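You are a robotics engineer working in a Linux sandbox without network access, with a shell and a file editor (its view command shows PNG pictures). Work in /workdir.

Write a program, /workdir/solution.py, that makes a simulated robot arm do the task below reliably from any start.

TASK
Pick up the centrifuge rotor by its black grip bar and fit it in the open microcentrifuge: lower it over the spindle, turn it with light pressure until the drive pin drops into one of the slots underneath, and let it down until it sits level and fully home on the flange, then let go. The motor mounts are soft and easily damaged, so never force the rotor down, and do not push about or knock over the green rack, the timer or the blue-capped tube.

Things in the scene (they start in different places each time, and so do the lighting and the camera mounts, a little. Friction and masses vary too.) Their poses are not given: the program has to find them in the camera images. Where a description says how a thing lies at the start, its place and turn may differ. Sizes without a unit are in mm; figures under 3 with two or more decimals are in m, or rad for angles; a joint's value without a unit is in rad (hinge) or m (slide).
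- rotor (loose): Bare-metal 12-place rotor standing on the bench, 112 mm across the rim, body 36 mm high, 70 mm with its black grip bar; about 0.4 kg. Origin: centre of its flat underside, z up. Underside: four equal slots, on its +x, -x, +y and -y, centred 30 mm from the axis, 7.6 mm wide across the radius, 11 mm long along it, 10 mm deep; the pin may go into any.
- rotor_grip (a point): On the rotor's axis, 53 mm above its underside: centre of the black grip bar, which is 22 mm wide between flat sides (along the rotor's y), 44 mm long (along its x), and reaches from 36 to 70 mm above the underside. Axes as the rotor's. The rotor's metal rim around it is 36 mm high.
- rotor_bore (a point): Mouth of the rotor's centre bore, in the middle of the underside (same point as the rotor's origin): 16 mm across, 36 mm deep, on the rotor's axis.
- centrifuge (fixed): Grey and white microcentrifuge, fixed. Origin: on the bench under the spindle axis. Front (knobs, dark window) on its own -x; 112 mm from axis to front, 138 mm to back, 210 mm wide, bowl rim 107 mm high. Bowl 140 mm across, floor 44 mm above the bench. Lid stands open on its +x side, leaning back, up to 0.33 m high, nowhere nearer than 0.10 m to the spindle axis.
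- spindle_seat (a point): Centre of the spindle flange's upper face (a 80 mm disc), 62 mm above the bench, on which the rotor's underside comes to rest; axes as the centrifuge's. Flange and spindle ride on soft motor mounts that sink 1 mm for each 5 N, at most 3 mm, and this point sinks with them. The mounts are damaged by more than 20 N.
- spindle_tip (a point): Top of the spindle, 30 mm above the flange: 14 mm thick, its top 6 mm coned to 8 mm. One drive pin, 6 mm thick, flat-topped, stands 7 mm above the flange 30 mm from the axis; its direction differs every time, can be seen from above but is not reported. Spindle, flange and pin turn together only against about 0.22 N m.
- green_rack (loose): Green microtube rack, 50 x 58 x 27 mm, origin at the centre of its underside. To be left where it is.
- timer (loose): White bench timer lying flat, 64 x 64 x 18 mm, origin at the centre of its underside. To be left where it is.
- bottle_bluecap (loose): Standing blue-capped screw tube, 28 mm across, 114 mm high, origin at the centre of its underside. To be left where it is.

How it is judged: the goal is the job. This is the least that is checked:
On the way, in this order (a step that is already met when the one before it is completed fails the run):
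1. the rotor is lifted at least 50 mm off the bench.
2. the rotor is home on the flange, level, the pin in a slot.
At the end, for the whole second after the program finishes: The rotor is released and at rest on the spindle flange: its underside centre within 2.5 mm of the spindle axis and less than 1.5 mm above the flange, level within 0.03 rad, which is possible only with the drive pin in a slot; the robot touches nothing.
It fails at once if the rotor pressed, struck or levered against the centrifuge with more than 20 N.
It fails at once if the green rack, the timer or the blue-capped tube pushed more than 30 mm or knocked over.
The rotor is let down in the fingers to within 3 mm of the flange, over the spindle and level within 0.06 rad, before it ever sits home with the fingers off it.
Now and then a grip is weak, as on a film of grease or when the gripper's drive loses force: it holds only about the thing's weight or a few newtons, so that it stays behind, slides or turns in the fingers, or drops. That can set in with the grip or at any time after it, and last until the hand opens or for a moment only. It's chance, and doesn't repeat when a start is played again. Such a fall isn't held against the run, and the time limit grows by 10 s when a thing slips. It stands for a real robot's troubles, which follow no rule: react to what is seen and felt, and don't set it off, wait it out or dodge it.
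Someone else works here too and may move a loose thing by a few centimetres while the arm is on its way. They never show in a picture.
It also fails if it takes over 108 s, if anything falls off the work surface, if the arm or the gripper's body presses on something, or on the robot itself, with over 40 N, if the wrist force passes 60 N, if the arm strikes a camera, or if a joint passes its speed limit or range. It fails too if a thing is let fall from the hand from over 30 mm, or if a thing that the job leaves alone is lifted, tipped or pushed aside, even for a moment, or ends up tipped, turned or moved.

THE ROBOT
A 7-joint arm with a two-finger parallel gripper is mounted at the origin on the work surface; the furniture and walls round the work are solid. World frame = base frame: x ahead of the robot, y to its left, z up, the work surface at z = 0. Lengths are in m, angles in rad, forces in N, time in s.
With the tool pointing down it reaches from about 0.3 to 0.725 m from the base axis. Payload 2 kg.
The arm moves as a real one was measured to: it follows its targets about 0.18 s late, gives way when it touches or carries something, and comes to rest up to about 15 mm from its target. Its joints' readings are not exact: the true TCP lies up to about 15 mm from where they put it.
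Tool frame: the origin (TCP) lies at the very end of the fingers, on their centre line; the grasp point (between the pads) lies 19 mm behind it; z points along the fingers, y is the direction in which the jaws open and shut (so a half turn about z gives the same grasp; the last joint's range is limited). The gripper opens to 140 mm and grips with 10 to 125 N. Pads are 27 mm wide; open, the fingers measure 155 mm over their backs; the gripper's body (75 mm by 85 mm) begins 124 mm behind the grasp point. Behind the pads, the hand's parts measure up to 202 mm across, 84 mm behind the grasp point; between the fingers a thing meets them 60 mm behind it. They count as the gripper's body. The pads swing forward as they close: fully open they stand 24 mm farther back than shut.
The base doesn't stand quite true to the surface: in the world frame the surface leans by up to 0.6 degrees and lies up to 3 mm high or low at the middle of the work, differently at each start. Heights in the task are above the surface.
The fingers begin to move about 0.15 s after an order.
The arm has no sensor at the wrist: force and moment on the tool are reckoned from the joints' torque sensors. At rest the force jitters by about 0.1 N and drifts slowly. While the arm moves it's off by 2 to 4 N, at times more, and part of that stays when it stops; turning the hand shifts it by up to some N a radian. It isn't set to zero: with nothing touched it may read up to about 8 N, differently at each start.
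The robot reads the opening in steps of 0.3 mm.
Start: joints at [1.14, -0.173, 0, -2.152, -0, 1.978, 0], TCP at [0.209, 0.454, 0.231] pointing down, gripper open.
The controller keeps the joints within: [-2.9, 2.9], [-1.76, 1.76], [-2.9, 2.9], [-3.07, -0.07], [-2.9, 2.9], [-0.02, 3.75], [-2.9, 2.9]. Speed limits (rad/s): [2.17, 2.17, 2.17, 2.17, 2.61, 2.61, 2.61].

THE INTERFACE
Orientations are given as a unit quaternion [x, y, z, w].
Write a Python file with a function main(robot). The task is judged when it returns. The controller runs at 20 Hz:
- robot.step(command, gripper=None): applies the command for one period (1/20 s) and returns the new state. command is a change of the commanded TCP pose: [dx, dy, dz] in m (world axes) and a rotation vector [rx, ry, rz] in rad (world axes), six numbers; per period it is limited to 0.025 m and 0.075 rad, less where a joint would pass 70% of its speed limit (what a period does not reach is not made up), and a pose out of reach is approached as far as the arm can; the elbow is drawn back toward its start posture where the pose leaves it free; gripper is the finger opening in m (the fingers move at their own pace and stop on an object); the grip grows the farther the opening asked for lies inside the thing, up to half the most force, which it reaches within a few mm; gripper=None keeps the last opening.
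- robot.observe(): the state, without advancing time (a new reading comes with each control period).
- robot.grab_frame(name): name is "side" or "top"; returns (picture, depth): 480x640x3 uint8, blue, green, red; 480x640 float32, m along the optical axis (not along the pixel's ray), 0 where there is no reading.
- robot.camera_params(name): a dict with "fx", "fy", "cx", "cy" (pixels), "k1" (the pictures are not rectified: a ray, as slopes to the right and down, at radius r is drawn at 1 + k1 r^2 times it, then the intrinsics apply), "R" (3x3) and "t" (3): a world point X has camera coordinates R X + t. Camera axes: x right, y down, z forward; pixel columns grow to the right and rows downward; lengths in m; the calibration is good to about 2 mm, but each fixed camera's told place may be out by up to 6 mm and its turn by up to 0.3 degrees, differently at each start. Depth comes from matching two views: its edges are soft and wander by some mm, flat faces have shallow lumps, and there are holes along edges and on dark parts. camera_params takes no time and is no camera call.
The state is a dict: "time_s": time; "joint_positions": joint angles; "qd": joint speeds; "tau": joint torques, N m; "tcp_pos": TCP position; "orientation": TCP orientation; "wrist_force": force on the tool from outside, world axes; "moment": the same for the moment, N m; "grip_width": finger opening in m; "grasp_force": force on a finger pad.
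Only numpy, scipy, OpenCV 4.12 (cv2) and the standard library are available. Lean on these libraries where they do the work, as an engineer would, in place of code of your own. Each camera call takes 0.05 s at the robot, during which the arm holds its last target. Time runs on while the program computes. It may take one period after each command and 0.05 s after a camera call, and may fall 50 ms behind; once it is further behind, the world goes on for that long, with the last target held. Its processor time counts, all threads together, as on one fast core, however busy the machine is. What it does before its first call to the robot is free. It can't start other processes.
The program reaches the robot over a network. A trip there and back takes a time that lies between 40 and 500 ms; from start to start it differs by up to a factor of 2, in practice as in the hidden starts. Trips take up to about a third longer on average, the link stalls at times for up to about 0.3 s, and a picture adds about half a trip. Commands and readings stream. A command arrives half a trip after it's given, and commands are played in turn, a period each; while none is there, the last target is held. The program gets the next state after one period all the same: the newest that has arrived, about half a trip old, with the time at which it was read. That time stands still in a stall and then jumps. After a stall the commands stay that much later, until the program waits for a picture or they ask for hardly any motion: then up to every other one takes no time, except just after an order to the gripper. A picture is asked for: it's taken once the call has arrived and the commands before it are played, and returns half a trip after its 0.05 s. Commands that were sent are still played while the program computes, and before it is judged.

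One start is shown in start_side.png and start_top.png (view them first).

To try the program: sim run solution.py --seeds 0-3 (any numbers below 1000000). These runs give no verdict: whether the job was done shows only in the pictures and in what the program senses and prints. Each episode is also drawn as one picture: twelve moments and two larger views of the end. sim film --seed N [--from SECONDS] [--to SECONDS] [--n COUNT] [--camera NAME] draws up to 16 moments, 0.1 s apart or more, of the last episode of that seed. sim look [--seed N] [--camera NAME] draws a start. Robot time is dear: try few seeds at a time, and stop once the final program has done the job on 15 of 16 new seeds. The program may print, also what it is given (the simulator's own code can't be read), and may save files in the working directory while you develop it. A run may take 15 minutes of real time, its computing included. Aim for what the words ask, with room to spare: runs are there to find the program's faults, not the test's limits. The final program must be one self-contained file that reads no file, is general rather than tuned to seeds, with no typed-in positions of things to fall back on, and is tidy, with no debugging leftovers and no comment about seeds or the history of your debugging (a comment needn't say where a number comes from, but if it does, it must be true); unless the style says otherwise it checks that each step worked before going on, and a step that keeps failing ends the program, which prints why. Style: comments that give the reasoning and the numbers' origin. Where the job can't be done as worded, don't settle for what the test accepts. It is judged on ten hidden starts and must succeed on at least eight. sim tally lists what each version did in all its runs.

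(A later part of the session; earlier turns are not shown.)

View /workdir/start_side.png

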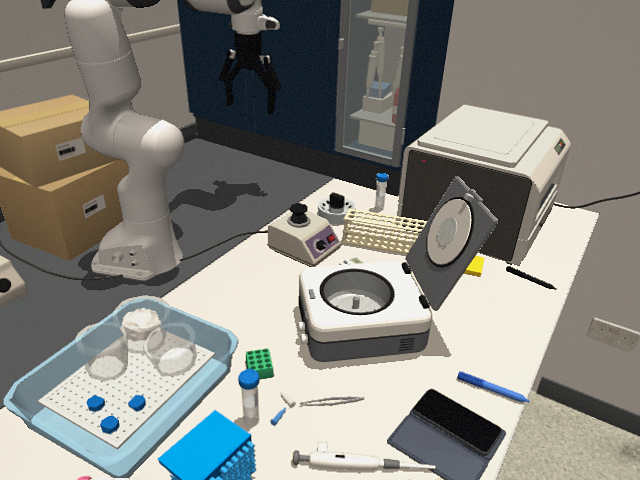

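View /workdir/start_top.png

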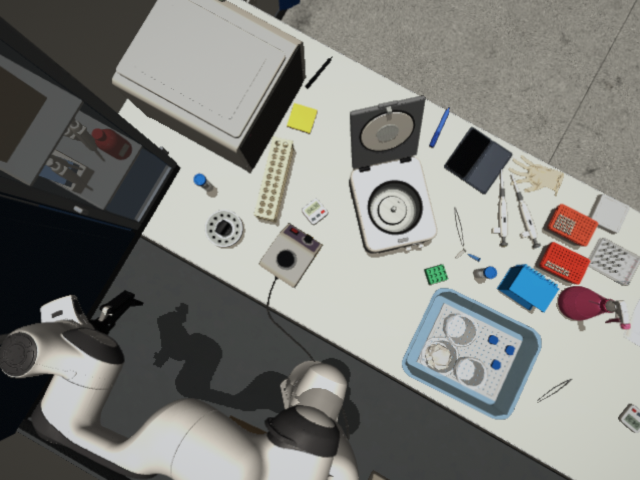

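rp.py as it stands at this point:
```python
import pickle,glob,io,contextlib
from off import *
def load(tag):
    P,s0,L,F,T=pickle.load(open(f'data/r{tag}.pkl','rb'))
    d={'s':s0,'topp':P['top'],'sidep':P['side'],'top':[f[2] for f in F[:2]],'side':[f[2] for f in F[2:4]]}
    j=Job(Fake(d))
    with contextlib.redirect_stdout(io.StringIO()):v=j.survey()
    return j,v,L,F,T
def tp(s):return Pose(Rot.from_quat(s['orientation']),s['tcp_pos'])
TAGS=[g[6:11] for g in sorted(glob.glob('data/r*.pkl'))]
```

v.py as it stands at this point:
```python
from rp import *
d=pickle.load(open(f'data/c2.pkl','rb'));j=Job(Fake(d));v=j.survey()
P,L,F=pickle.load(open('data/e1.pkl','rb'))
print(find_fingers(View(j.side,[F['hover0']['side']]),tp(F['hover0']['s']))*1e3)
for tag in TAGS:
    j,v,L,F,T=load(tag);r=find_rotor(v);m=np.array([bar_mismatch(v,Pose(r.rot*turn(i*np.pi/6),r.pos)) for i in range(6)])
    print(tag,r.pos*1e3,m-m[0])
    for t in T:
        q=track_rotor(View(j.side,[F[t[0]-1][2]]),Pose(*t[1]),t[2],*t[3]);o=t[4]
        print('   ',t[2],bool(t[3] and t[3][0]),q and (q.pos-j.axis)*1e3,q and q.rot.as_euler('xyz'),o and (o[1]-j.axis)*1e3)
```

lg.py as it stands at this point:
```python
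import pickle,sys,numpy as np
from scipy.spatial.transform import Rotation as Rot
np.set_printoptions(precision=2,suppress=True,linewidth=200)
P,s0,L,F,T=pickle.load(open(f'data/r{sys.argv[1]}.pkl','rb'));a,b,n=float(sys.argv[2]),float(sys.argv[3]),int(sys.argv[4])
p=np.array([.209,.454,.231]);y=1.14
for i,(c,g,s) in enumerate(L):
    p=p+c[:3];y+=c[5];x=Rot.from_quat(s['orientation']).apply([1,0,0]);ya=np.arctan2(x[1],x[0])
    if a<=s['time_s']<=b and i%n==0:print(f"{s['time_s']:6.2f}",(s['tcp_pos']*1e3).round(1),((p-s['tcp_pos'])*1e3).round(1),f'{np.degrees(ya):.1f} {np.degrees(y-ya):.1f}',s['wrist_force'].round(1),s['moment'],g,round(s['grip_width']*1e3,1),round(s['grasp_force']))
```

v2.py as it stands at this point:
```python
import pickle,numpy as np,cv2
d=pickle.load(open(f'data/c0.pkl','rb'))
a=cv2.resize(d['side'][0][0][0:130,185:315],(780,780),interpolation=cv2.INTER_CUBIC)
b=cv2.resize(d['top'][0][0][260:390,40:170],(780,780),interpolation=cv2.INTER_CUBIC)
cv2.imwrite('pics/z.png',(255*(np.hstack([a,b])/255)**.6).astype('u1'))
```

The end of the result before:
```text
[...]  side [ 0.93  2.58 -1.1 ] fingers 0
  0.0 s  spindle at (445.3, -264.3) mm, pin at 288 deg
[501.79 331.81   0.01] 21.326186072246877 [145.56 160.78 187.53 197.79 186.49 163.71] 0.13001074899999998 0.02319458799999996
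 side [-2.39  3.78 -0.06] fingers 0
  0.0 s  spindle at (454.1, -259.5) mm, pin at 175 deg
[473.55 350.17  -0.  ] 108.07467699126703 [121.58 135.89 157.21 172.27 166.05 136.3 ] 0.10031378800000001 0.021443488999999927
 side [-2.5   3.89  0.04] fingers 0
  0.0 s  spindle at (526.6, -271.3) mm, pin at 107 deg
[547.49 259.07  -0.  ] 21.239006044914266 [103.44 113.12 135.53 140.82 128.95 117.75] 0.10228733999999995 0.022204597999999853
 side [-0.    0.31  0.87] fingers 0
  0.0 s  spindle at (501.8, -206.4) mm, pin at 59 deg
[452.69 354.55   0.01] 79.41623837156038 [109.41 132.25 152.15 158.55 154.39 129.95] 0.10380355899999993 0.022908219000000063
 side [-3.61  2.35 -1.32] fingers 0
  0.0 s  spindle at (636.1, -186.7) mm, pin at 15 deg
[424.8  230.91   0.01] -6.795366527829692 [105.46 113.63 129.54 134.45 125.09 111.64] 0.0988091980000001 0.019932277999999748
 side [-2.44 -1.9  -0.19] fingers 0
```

```bash
cd /workdir; mkdir -p old; mv data/r*.pkl old/; cat solution.py tail.py > dev.py; sim run dev.py --seeds 4,7,8,9,10,11 | grep -v drawn
```

```text
seed 4: ran (37.12 s, 0.11 s of it while the program computed)
  peaks (forces smoothed over 0.04 s; joint_speed as a share of its limit): {'wrist_N': 6.5, 'joint_speed': 0.5}
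  printed:
      0.0 s  spindle at (501.8, -206.4) mm, pin at 59 deg
      0.0 s  rotor at (452.7, 354.6, 0.0) mm, leaning 0.00 rad
      4.0 s  fingers (-18.2, 2.5, -6.8) mm from their reading
     10.6 s  closed to 19.1 mm with 65 N
     16.6 s  rotor (-13.3, 34.8, 144.6) mm from the spindle's foot, leaning 0.033 rad
     19.1 s  rotor (-0.4, 1.8, 116.1) mm from the spindle's foot, leaning 0.007 rad
     27.8 s  rotor (-0.1, -1.6, 69.0) mm from the spindle's foot, leaning 0.013 rad
     28.4 s  rotor (-0.0, -0.0, 67.9) mm from the spindle's foot, leaning 0.011 rad
     30.2 s  the rotor sinks
     32.3 s  rotor (-0.1, 0.0, 60.6) mm from the spindle's foot, leaning 0.008 rad
     35.2 s  the rotor is home and released, (-0.0, 0.0, 61.1) mm from the spindle's foot, leaning 0.004 rad
    tag 45087
seed 7: ran (36.23 s, 0.11 s of it while the program computed)
  peaks (forces smoothed over 0.04 s; joint_speed as a share of its limit): {'wrist_N': 7.44, 'joint_speed': 0.36}
  printed:
      0.0 s  spindle at (435.8, -252.8) mm, pin at 247 deg
      0.0 s  rotor at (443.1, 288.7, -0.0) mm, leaning 0.00 rad
      4.5 s  fingers (-6.2, 3.6, -6.9) mm from their reading
     10.0 s  closed to 19.4 mm with 64 N
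     16.6 s  rotor (1.8, 20.1, 150.8) mm from the spindle's foot, leaning 0.027 rad
     19.2 s  rotor (3.9, -3.9, 119.5) mm from the spindle's foot, leaning 0.009 rad
     27.6 s  rotor (0.0, -0.7, 68.1) mm from the spindle's foot, leaning 0.005 rad
     28.3 s  rotor (-0.1, -0.0, 67.5) mm from the spindle's foot, leaning 0.006 rad
     30.1 s  the rotor sinks
     31.1 s  rotor (0.2, 0.0, 60.7) mm from the spindle's foot, leaning 0.013 rad
     34.1 s  the rotor is home and released, (0.2, -0.0, 61.4) mm from the spindle's foot, leaning 0.009 rad
    tag 42203
seed 8: ran (42.91 s, 0.17 s of it while the program computed)
  peaks (forces smoothed over 0.04 s; joint_speed as a share of its limit): {'wrist_N': 6.11, 'joint_speed': 0.41}; upsets: ['rotor was moved 16 mm at 3.1 s']
  printed:
      0.0 s  spindle at (436.6, -213.4) mm, pin at 155 deg
      0.0 s  rotor at (460.1, 268.7, -0.0) mm, leaning 0.00 rad
      4.3 s  fingers (-11.3, 1.3, -1.7) mm from their reading
      4.3 s  the rotor is no longer where it was seen
      8.6 s  rotor at (469.2, 281.6, -0.0) mm, leaning 0.00 rad
     12.3 s  fingers (-9.6, 4.6, -2.0) mm from their reading
     18.1 s  closed to 19.4 mm with 65 N
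     23.9 s  rotor (-11.3, -0.8, 144.6) mm from the spindle's foot, leaning 0.032 rad
     26.1 s  rotor (3.4, -1.9, 118.9) mm from the spindle's foot, leaning 0.004 rad
     34.5 s  rotor (0.1, -0.7, 68.1) mm from the spindle's foot, leaning 0.006 rad
     35.1 s  rotor (0.1, -0.0, 67.6) mm from the spindle's foot, leaning 0.009 rad
     37.1 s  the rotor sinks
     38.0 s  rotor (0.6, 0.0, 61.2) mm from the spindle's foot, leaning 0.005 rad
     41.0 s  the rotor is home and released, (0.5, 0.0, 61.6) mm from the spindle's foot, leaning 0.002 rad
    tag 43934
seed 9: ran (55.59 s, 0.1 s of it while the program computed)
  peaks (forces smoothed over 0.04 s; joint_speed as a share of its limit): {'wrist_N': 12.08, 'joint_speed': 0.39}; upsets: ['rotor was moved 22 mm at 2.9 s']
  printed:
      0.0 s  spindle at (477.0, -262.5) mm, pin at 289 deg
      0.0 s  rotor at (520.9, 307.3, -0.0) mm, leaning 0.00 rad
      4.0 s  fingers (-7.2, 0.8, 4.0) mm from their reading
      4.0 s  the rotor is no longer where it was seen
      8.3 s  rotor at (501.8, 296.5, -0.0) mm, leaning 0.00 rad
     11.8 s  fingers (-7.2, -10.4, 44.5) mm from their reading
     15.4 s  the fingers met something on the way down
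     20.3 s  rotor at (501.2, 297.1, -0.0) mm, leaning 0.00 rad
     23.9 s  fingers (-7.0, 7.9, -2.1) mm from their reading
     30.2 s  closed to 19.1 mm with 65 N
     36.2 s  rotor (0.5, 3.9, 143.4) mm from the spindle's foot, leaning 0.008 rad
     38.5 s  rotor (5.0, -1.5, 118.7) mm from the spindle's foot, leaning 0.011 rad
     47.1 s  rotor (-0.2, -7.5, 73.4) mm from the spindle's foot, leaning 0.014 rad
     47.7 s  rotor (-0.2, -0.1, 67.7) mm from the spindle's foot, leaning 0.014 rad
     49.0 s  the rotor sinks
     50.9 s  rotor (-0.7, 0.0, 61.2) mm from the spindle's foot, leaning 0.025 rad
     53.8 s  the rotor is home and released, (-0.8, 0.0, 61.0) mm from the spindle's foot, leaning 0.012 rad
    tag 43710
seed 10: ran (36.19 s, 0.07 s of it while the program computed)
  peaks (forces smoothed over 0.04 s; joint_speed as a share of its limit): {'wrist_N': 6.16, 'joint_speed': 0.42}
  printed:
      0.0 s  spindle at (516.4, -267.1) mm, pin at 250 deg
      0.0 s  rotor at (412.0, 268.9, -0.0) mm, leaning 0.00 rad
      4.2 s  fingers (-10.2, 5.8, -6.3) mm from their reading
     10.3 s  closed to 19.4 mm with 65 N
     16.5 s  rotor (0.2, 29.0, 147.7) mm from the spindle's foot, leaning 0.039 rad
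     19.1 s  rotor (7.7, 3.7, 120.7) mm from the spindle's foot, leaning 0.029 rad
     27.9 s  rotor (0.1, -0.2, 66.9) mm from the spindle's foot, leaning 0.030 rad
     28.6 s  rotor (0.0, -0.0, 66.7) mm from the spindle's foot, leaning 0.033 rad
     30.2 s  the rotor sinks
     31.1 s  rotor (0.0, 0.0, 60.5) mm from the spindle's foot, leaning 0.022 rad
     34.2 s  the rotor is home and released, (0.2, 0.0, 60.8) mm from the spindle's foot, leaning 0.015 rad
    tag 42873
seed 11: ran (55.95 s, 0.07 s of it while the program computed)
  peaks (forces smoothed over 0.04 s; joint_speed as a share of its limit): {'wrist_N': 7.86, 'joint_speed': 0.41}
  printed:
      0.0 s  spindle at (455.8, -259.0) mm, pin at 219 deg
      0.0 s  rotor at (517.6, 339.0, -0.0) mm, leaning 0.00 rad
      4.7 s  fingers (-20.9, 0.2, 3.4) mm from their reading
     11.9 s  closed to 19.7 mm with 63 N
     18.4 s  rotor (-21.8, -12.1, 144.2) mm from the spindle's foot, leaning 0.042 rad
     21.0 s  rotor (2.9, -2.8, 119.5) mm from the spindle's foot, leaning 0.006 rad
     29.3 s  rotor (-0.3, 0.4, 67.5) mm from the spindle's foot, leaning 0.011 rad
     30.0 s  rotor (-0.3, 0.1, 67.8) mm from the spindle's foot, leaning 0.006 rad
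     37.9 s  the rotor sinks
     38.9 s  rotor (0.8, -0.0, 66.7) mm from the spindle's foot, leaning 0.022 rad
     49.6 s  the rotor sinks
     50.6 s  rotor (-0.5, 0.0, 62.0) mm from the spindle's foot, leaning 0.005 rad
     53.8 s  the rotor is home and released, (-0.1, 0.0, 62.1) mm from the spindle's foot, leaning 0.016 rad
    tag 44628
6 run
```

```bash
cd /workdir; cat > v.py <<'E'
from rp import *
o=[]
for tag in TAGS:
  j,v,L,F,T=load(tag)
  for i in range(4,len(F)-1):
    if not(F[i][0]==F[i+1][0]=='side' and F[i][1]==F[i+1][1]):continue
    s=L[F[i][1]][2]
    if s['grip_width']>.003:continue
    v=View(j.side,[F[i][2],F[i+1][2]]);tool=tp(s)
    e=find_fingers(v,tool);print(tag,e if e is None else e*1e3)
    ok=e is not None;e=e if ok else np.zeros(3)
    c=np.round(j.side.project(tool.pos+.03*UP)).astype(int)-35
    cut=lambda a:cv2.resize(a[c[1]:c[1]+70,c[0]:c[0]+70],(350,350),interpolation=0)
    a=cv2.cvtColor(cut((v.value*3).clip(0,255).astype('u1')),8)
    dd=v.depth-j.side.depth_of(tool.pos+.03*UP);b=cv2.applyColorMap(cut((np.nan_to_num(dd)/.12*255+128).clip(0,255).astype('u1')),cv2.COLORMAP_TURBO);b[cut(np.isnan(dd).astype('u1'))>0]=0
    q=place(tool,box([-.012,.012],[-.0075,.0075],[-.0045,-.0525]))+e
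    h=cv2.convexHull(((j.side.project(q)-c+.5)*5).astype('i4'))
    for im in(a,b):cv2.polylines(im,[h],True,(0,255,0) if ok else (255,0,255))
    o.append(np.vstack([a,b]))
o=(o+[o[0]*0]*12)[:10]
cv2.imwrite('pics/z.png',np.vstack([np.hstack(o[:5]),np.hstack(o[5:])]))
E
python3 v.py; cat > v2.py <<'E'
from rp import *
o=[]
for tag in TAGS:
    j,v,L,F,T=load(tag)
    x,y=np.meshgrid(np.linspace(.05,-.05,300),np.linspace(.05,-.05,300),indexing='ij')
    a=v.at(v.grey,j.axis+np.dstack([x,y,x*0+.0655]));m=np.median(a);a=cv2.cvtColor(((a-m)*4+170).clip(0,255).astype('u1'),8)
    cv2.circle(a,(int(150-90*np.sin(j.pin)),int(150-90*np.cos(j.pin))),18,(0,0,255))
    g=Pose(*T[-1][4]);print(tag,np.degrees(j.pin),np.degrees(wrap(yaw_of(g.rot)-j.pin,np.pi/2)))
    o.append(a)
cv2.imwrite('pics/h.png',np.hstack(o))
E
python3 v2.py; python3 lg.py 44628 29 51 8
```

View /workdir/pics/z.png

View /workdir/pics/h.png

```text
42203 [-6.22  3.62 -6.87]
42203 247.0 0.22113383778900608
42873 250.00000000000003 0.9442505725588773
43710 289.0 2.9756566042178014
43934 155.0 -0.4518728899009767
44628 219.00000000000003 26.79700176503936
45087 59.00000000000001 0.81620968170449
 29.47 [ 468.9 -273.   107.1] [ 4.5  0.2 -5.8] -40.7 -1.1 [-4.1  3.7  1.4] [0.39 0.54 0.09] None 19.7 63
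 30.21 [ 468.8 -273.   107.1] [ 4.6  0.3 -5.7] -40.7 -2.5 [-4.2  3.6  1.3] [0.39 0.55 0.09] None 19.7 63
 30.60 [ 468.9 -273.1  107. ] [ 4.5  0.4 -5.7] -42.0 -3.9 [-3.5  4.2  1.7] [0.32 0.6  0.16] None 19.7 63
 31.00 [ 468.9 -273.2  107. ] [ 4.5  0.5 -5.7] -44.6 -4.0 [-3.6  3.4  1.5] [0.28 0.72 0.13] None 19.7 63
 31.41 [ 469.1 -273.3  106.9] [ 4.3  0.5 -5.6] -47.5 -3.9 [-4.3  4.1  1.1] [0.23 0.79 0.15] None 19.7 63
 31.81 [ 469.1 -273.4  106.9] [ 4.3  0.7 -5.6] -50.3 -3.9 [-3.   3.   1.2] [0.15 0.93 0.14] None 19.7 63
 32.20 [ 469.1 -273.4  106.8] [ 4.3  0.7 -5.5] -53.0 -3.9 [-4.   2.5  1.3] [0.1 1.  0.1] None 19.7 63
 32.61 [ 469.  -273.5  106.7] [ 4.4  0.8 -5.4] -55.9 -3.8 [-4.7  2.8  2.4] [-0.01  1.07  0.11] None 19.7 63
 33.01 [ 468.9 -273.5  106.6] [ 4.5  0.8 -5.3] -58.7 -3.7 [-4.2  3.3  2.4] [-0.07  1.15  0.15] None 19.7 63
 33.41 [ 468.9 -273.5  106.6] [ 4.5  0.8 -5.3] -61.5 -3.7 [-4.6  2.6  1.6] [-0.03  1.23  0.1 ] None 19.7 63
 33.81 [ 468.8 -273.5  106.5] [ 4.6  0.7 -5.2] -64.3 -3.6 [-5.3  2.2  1.7] [-0.17  1.38  0.1 ] None 19.7 63
 34.21 [ 468.6 -273.6  106.4] [ 4.8  0.8 -5.1] -67.1 -3.6 [-5.1  1.8  3.1] [-0.3   1.41  0.1 ] None 19.7 63
 34.59 [ 468.5 -273.6  106.4] [ 4.9  0.9 -5. ] -69.8 -3.6 [-5.8  2.5  2.2] [-0.35  1.57  0.11] None 19.7 63
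 35.01 [ 468.3 -273.7  106.2] [ 5.1  0.9 -4.9] -72.7 -3.5 [-5.7  2.6  3.5] [-0.43  1.68  0.14] None 19.7 63
 35.40 [ 468.1 -273.8  106.2] [ 5.3  1.1 -4.8] -75.4 -3.5 [-5.2  3.   3.1] [-0.29  1.71  0.14] None 19.7 63
 35.80 [ 467.9 -274.   106.1] [ 5.5  1.3 -4.8] -78.2 -3.5 [-5.7  3.4  2.7] [-0.15  1.73  0.11] None 19.7 63
 36.20 [ 467.7 -274.2  106. ] [ 5.7  1.5 -4.7] -81.0 -3.5 [-5.3  2.7  2.9] [-0.02  1.76  0.11] None 19.7 63
 36.60 [ 467.4 -274.5  105.9] [ 6.   1.7 -4.6] -83.7 -3.4 [-5.7  3.2  3.3] [0.08 1.8  0.09] None 19.7 63
 37.01 [ 467.2 -274.5  105.8] [ 6.2  1.8 -4.5] -86.6 -3.4 [-5.8  3.1  2.6] [0.21 1.92 0.08] None 19.7 63
 37.41 [ 467.  -274.6  105.7] [ 6.4  1.9 -4.4] -89.3 -3.4 [-5.9  4.2  3.9] [0.21 2.01 0.11] None 19.7 63
 37.80 [ 466.8 -274.6  105.6] [ 6.6  1.9 -4.3] -92.0 -3.4 [-5.8  4.2  4.3] [0.29 2.1  0.11] None 19.7 63
 38.20 [ 466.7 -274.6  105.5] [ 6.7  1.9 -4.2] -94.7 -1.4 [-6.8  4.7  5. ] [0.34 2.21 0.05] None 19.7 63
 38.97 [ 466.6 -274.6  105.5] [ 6.8  1.9 -4.1] -95.5 -0.3 [-7.2  4.7  5.1] [0.34 2.25 0.06] None 19.7 63
 39.37 [ 466.7 -274.5  105.5] [ 6.7  1.8 -4.1] -95.4 2.4 [-7.3  4.7  5. ] [0.3  2.22 0.04] None 19.7 63
 39.76 [ 467.  -274.1  105.5] [ 6.4  1.4 -4.2] -94.7 4.5 [-7.1  4.3  4.8] [ 0.29  2.13 -0.02] None 19.7 63
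 40.17 [ 467.3 -273.7  105.5] [ 6.1  1.  -4.2] -92.5 5.0 [-7.1  4.3  4.5] [ 0.5   2.14 -0.08] None 19.7 63
 40.55 [ 467.4 -273.4  105.5] [ 6.   0.7 -4.2] -89.8 5.1 [-6.4  5.2  5. ] [ 0.48  2.07 -0.04] None 19.7 63
 40.96 [ 467.5 -273.2  105.6] [ 5.9  0.5 -4.3] -86.9 4.9 [-5.3  4.   4.7] [ 0.39  1.8  -0.02] None 19.7 64
 41.36 [ 467.7 -273.1  105.7] [ 5.7  0.3 -4.3] -84.1 4.9 [-4.5  2.9  4.4] [ 0.34  1.56 -0.03] None 19.7 64
 41.77 [ 467.8 -273.   105.7] [ 5.6  0.2 -4.4] -81.3 4.8 [-4.2  3.5  4. ] [ 0.32  1.37 -0.03] None 19.7 64
 42.16 [ 468.  -272.9  105.8] [ 5.4  0.1 -4.5] -78.5 4.7 [-4.9  4.1  4.3] [ 0.34  1.3  -0.04] None 19.7 64
 42.56 [ 468.2 -272.8  105.8] [ 5.2  0.1 -4.5] -75.7 4.7 [-3.7  3.9  4.3] [0.4  1.27 0.  ] None 19.7 64
 42.97 [ 468.4 -272.7  105.9] [ 5.  -0.  -4.5] -72.8 4.6 [-4.2  4.   4.2] [ 0.46  1.19 -0.01] None 19.7 64
 43.35 [ 468.6 -272.6  105.9] [ 4.8 -0.1 -4.6] -70.1 4.6 [-4.7  3.   3.9] [ 0.55  1.14 -0.06] None 19.7 64
 43.76 [ 468.8 -272.5  105.9] [ 4.6 -0.2 -4.6] -67.2 4.5 [-4.5  3.4  3.5] [ 0.62  1.08 -0.07] None 19.7 64
 44.17 [ 469.  -272.5  106. ] [ 4.4 -0.2 -4.6] -64.4 4.4 [-4.2  4.5  3.9] [ 0.64  0.99 -0.  ] None 19.7 64
 44.57 [ 469.2 -272.4  106. ] [ 4.2 -0.3 -4.7] -61.6 4.3 [-4.6  4.6  3.8] [ 0.72  0.91 -0.03] None 19.7 64
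 44.96 [ 469.3 -272.3  106. ] [ 4.1 -0.5 -4.7] -58.9 4.4 [-3.9  3.8  3. ] [ 0.78  0.93 -0.03] None 19.7 64
 45.37 [ 469.4 -272.1  106. ] [ 4.  -0.6 -4.7] -56.1 4.3 [-4.3  3.4  2.3] [ 0.78  0.92 -0.05] None 19.7 64
 45.77 [ 469.5 -272.   106. ] [ 3.9 -0.7 -4.7] -53.3 4.3 [-4.9  3.5  2.6] [ 0.77  0.85 -0.08] None 19.7 64
 46.17 [ 469.6 -271.9  106.1] [ 3.7 -0.9 -4.7] -50.6 4.3 [-3.8  3.8  3.2] [ 0.74  0.82 -0.02] None 19.7 64
 46.57 [ 469.7 -271.7  106.1] [ 3.7 -1.  -4.8] -47.8 4.3 [-2.9  3.8  3.5] [0.73 0.8  0.  ] None 19.7 64
 46.97 [ 469.8 -271.6  106.1] [ 3.6 -1.2 -4.7] -45.1 4.3 [-3.6  4.1  4.8] [0.7  0.74 0.02] None 19.7 64
 47.36 [ 469.9 -271.4  106.1] [ 3.5 -1.3 -4.8] -42.4 4.4 [-4.4  3.5  5.3] [ 0.7   0.66 -0.03] None 19.7 64
 47.76 [ 470.  -271.3  106.1] [ 3.4 -1.4 -4.8] -39.6 4.4 [-3.6  4.1  4.2] [0.69 0.67 0.05] None 19.7 64
 48.17 [ 470.1 -271.2  106.1] [ 3.3 -1.5 -4.8] -36.8 4.3 [-3.5  4.3  3.7] [0.73 0.71 0.05] None 19.7 64
 48.57 [ 470.2 -271.   106.1] [ 3.2 -1.7 -4.8] -34.1 4.3 [-4.   4.3  4.7] [0.75 0.69 0.05] None 19.7 64
 48.97 [ 470.3 -270.9  106.1] [ 3.1 -1.9 -4.8] -31.3 4.3 [-4.4  4.5  4.7] [0.76 0.71 0.08] None 19.7 64
 49.37 [ 470.3 -270.8  106.1] [ 3.1 -1.9 -4.8] -28.6 4.3 [-3.5  4.1  2.7] [0.69 0.65 0.08] None 19.7 64
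 49.77 [ 468.5 -271.3  100.7] [ 4.9 -1.4  0.6] -25.8 3.2 [-4.   3.1  0.2] [0.06 0.2  0.09] None 19.7 63
 50.16 [ 468.9 -270.8  100.8] [ 4.5 -1.9  0.5] -23.8 1.3 [-3.   3.8 -0.3] [0.28 0.15 0.05] None 19.7 63
 50.93 [ 469.  -270.7  100.8] [ 4.4 -2.   6.6] -23.7 1.1 [-3.1  3.6 -0.6] [0.3  0.18 0.04] None 19.7 63
Traceback (most recent call last):
  File "/workdir/v.py", line 7, in <module>
    s=L[F[i][1]][2]
      ~^^^^^^^^^
IndexError: list index out of range
```

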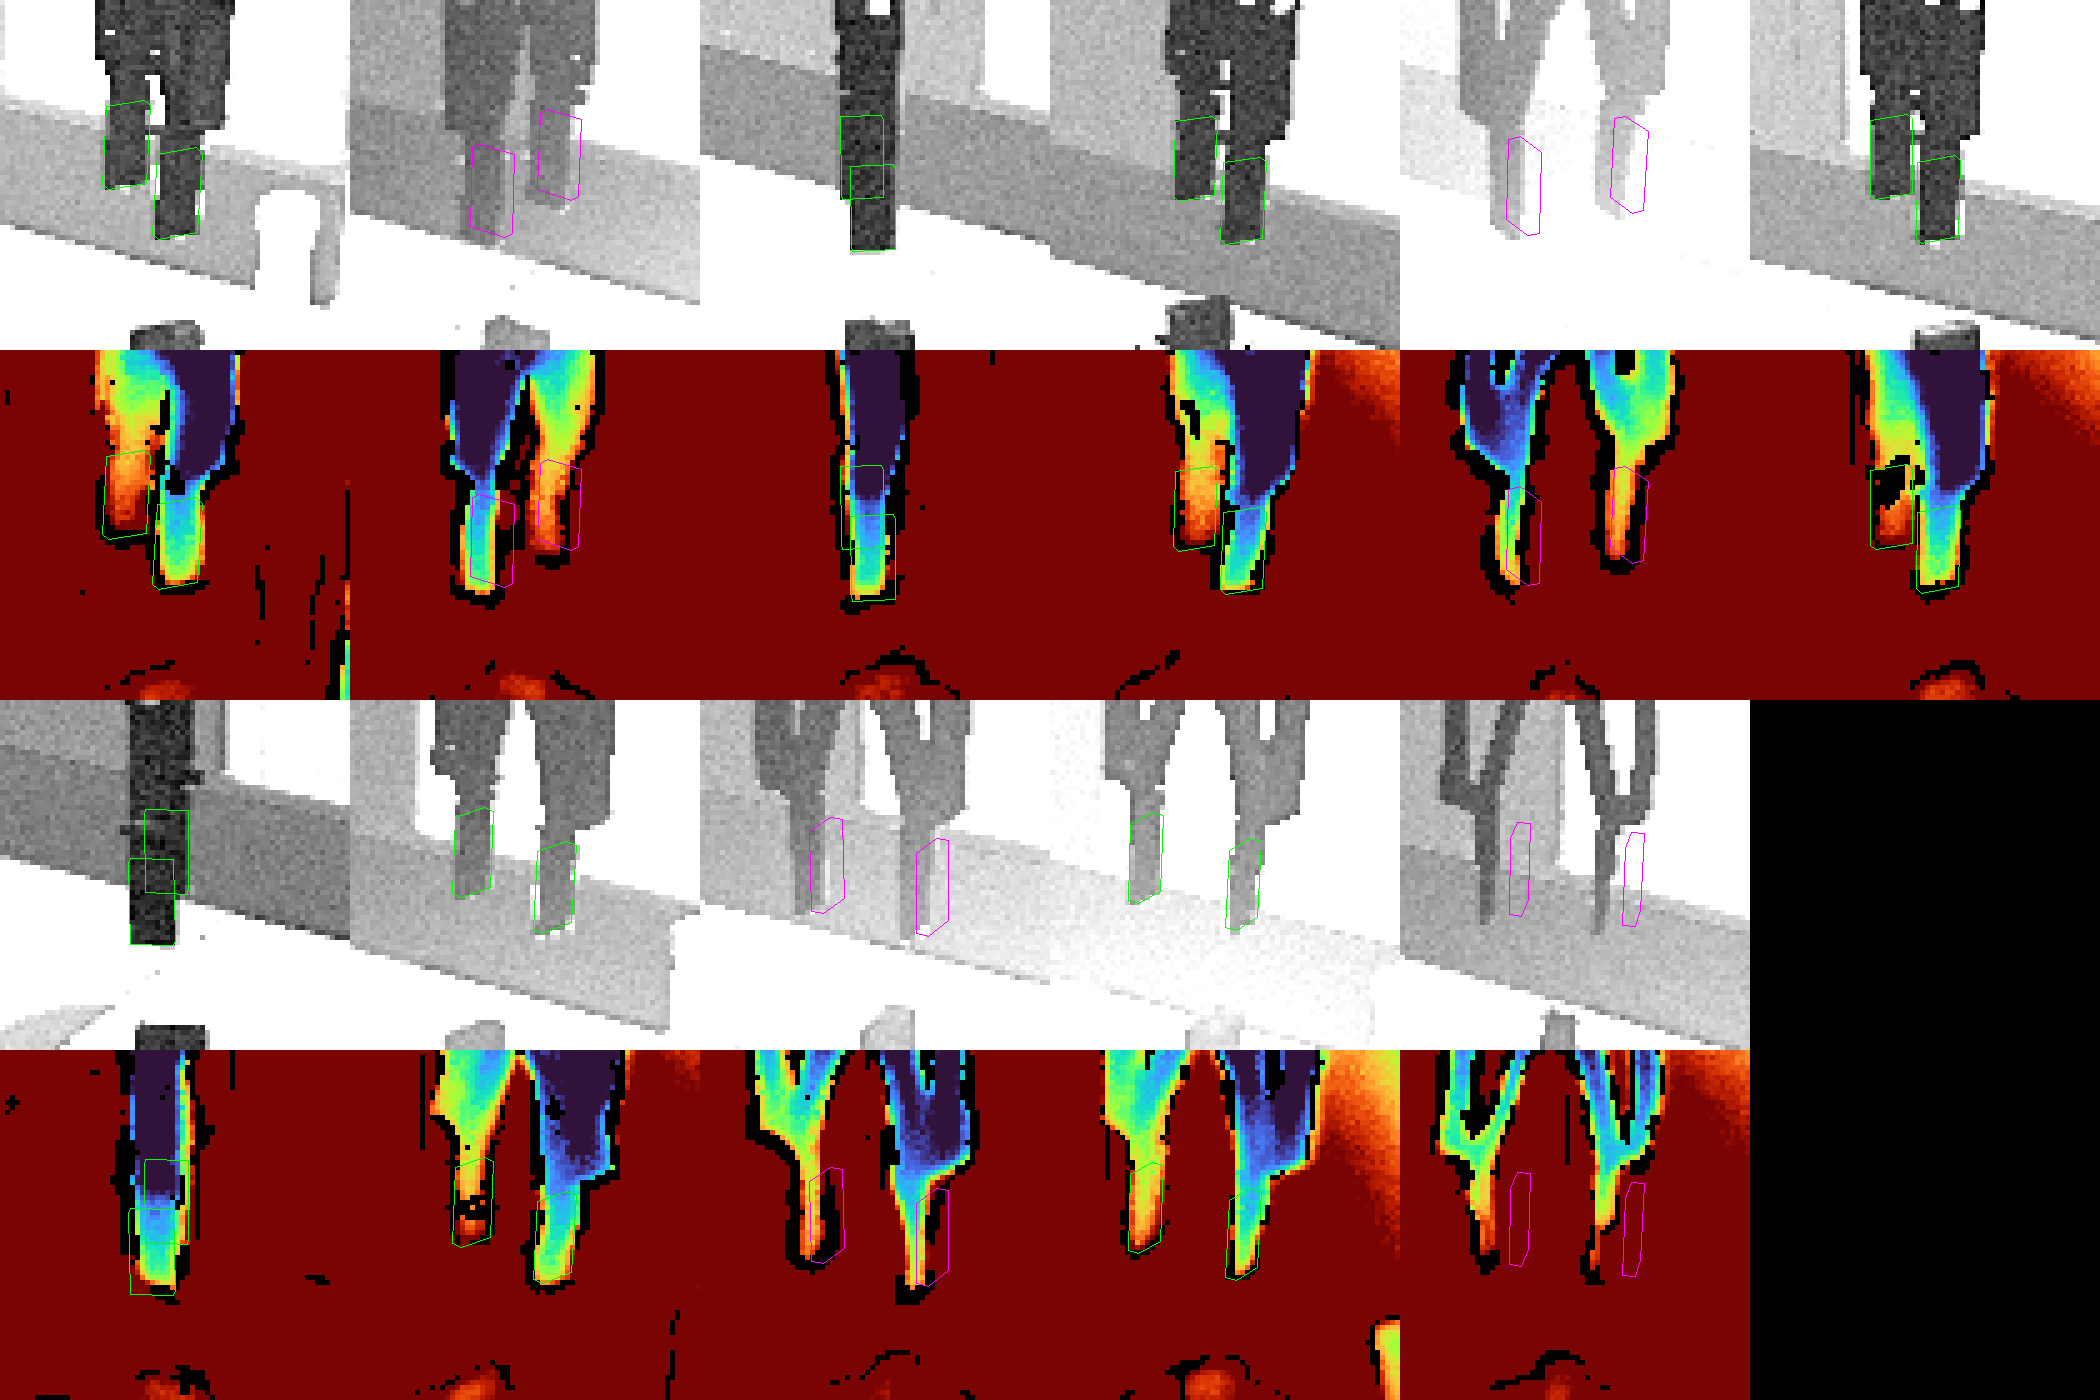

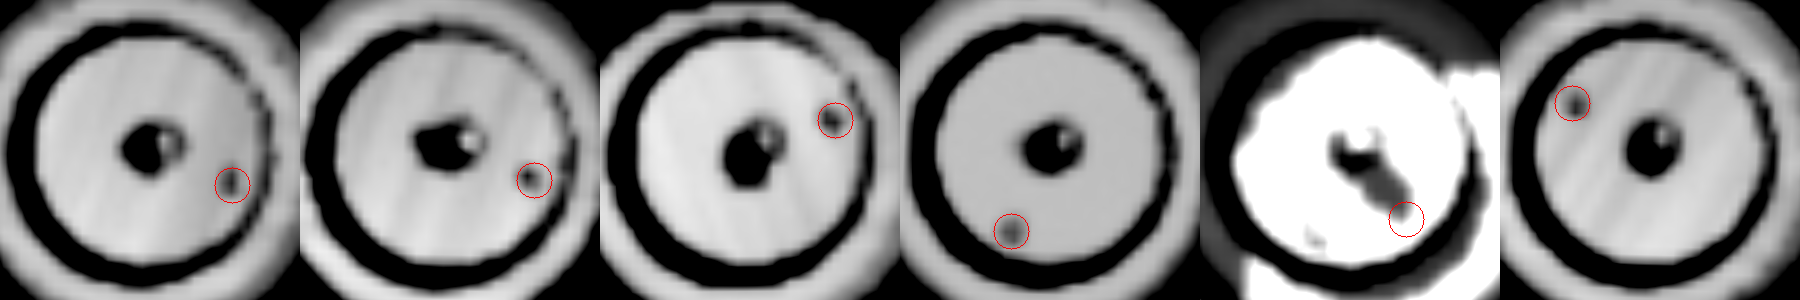

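```bash
cd /workdir; sed -i 's/s=L\[F\[i\]\[1\]\]\[2\]/s=L[min(F[i][1],len(L)-1)][2]/' v.py; python3 v.py; cat > v3.py <<'E'
from rp import *
for tag in TAGS:
    j,v,L,F,T=load(tag);r=find_rotor(v);q=track_rotor(View(j.side,[F[2][2],F[3][2]]),r,4);print(tag,q and (q.pos-r.pos)*1e3)
    for t in T:
        if t[4] is None:continue
        v=View(j.side,[F[t[0]-1][2]]);p=Pose(*t[4]);pts,d=surface_samples(v,p);e=(d-j.side.depth_of(place(p,pts)))*1e3;w=np.hypot(*pts[:,:2].T)>.05
        print('   ',bool(t[3] and t[3][0]),(p.pos-j.axis)*1e3,'wall',w.sum(),np.mean(e[w]).round(1) if w.any() else '','dish',(~w).sum(),np.mean(e[~w]).round(1))
E
python3 v3.py
```

View /workdir/pics/z.png

```text
42203 [-6.22  3.62 -6.87]
42873 [-10.18   5.75  -6.26]
43710 [-7.23  0.8   3.96]
43710 [ -7.21 -10.39  44.47]
43710 [-6.96  7.87 -2.1 ]
43934 [-11.33   1.3   -1.67]
43934 [-9.6  4.6 -2. ]
44628 [-20.93   0.16   3.35]
45087 [-18.19   2.52  -6.83]
42203 [-0.97 -0.54 -1.06]
    False [  1.82  20.06 150.79] wall 48 -0.3 dish 43 -0.1
    False [  3.93  -3.94 119.47] wall 46 -2.0 dish 47 0.3
    False [ 0.01 -0.75 68.06] wall 1 -9.5 dish 43 -0.3
    True [-0.12 -0.01 67.46] wall 4 -9.4 dish 40 0.0
    True [ 0.18  0.01 60.74] wall 0  dish 46 0.2
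    True [ 0.22 -0.01 61.42] wall 0  dish 47 0.5
42873 [-1.59 -2.15  1.39]
    False [  0.21  29.04 147.7 ] wall 41 -0.3 dish 43 0.9
    False [  7.68   3.74 120.71] wall 46 -1.3 dish 48 1.6
    False [ 0.14 -0.17 66.85] wall 14 -8.3 dish 28 1.8
    True [ 0.01 -0.02 66.72] wall 6 -10.2 dish 27 0.8
    True [ 0.04  0.04 60.54] wall 0  dish 41 2.2
    True [ 0.15  0.02 60.83] wall 0  dish 46 3.9
43710 [-5.03  1.7   0.7 ]
    False [  0.51   3.92 143.43] wall 45 1.7 dish 49 -1.3
    False [  4.96  -1.51 118.68] wall 47 -1.0 dish 46 1.3
    False [-0.21 -7.49 73.39] wall 13 -4.1 dish 18 2.3
    True [-0.2  -0.06 67.7 ] wall 8 -10.4 dish 29 -2.0
    True [-0.67  0.04 61.18] wall 0  dish 45 0.9
    True [-0.84  0.02 61.04] wall 0  dish 46 0.0
43934 [-0.42 -0.97  2.22]
    False [ 32.73 499.9   -0.94] wall 0  dish 0 nan
    False [-11.26  -0.83 144.63] wall 46 -0.2 dish 41 -0.0
    False [  3.38  -1.92 118.86] wall 51 -1.2 dish 38 0.5
    False [ 0.09 -0.7  68.11] wall 5 -7.4 dish 41 0.7
    True [ 0.06 -0.   67.58] wall 5 -9.9 dish 46 0.7
    True [ 0.58  0.04 61.17] wall 0  dish 46 1.4
    True [ 0.53  0.   61.64] wall 0  dish 46 -0.3
44628 [-2.38  1.88  1.03]
    False [-21.76 -12.11 144.2 ] wall 48 0.8 dish 47 -0.3
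    False [  2.93  -2.81 119.51] wall 48 -1.0 dish 48 -0.1
    False [-0.33  0.42 67.52] wall 2 -9.3 dish 48 0.9
    True [-0.29  0.05 67.77] wall 2 -6.2 dish 50 2.8
    True [ 0.77 -0.01 66.72] wall 6 -7.7 dish 54 2.0
    True [-0.54  0.05 62.05] wall 0  dish 48 1.3
    True [-0.05  0.05 62.14] wall 0  dish 50 2.9
45087 [-3.52  2.2  -0.86]
    False [-13.31  34.79 144.63] wall 52 -1.7 dish 40 2.1
    False [ -0.35   1.82 116.09] wall 50 -0.2 dish 46 0.9
    False [-0.11 -1.61 69.01] wall 13 -6.0 dish 45 1.1
    True [-0.01 -0.02 67.85] wall 4 -7.7 dish 31 -1.4
    True [-0.11  0.01 60.61] wall 0  dish 42 -0.3
    True [-0.02  0.03 61.1 ] wall 0  dish 45 1.0
numpy/_core/fromnumeric.py:3860: RuntimeWarning: Mean of empty slice.
  return _methods._mean(a, axis=axis, dtype=dtype,
numpy/_core/_methods.py:144: RuntimeWarning: invalid value encountered in scalar divide
  ret = ret.dtype.type(ret / rcount)
```

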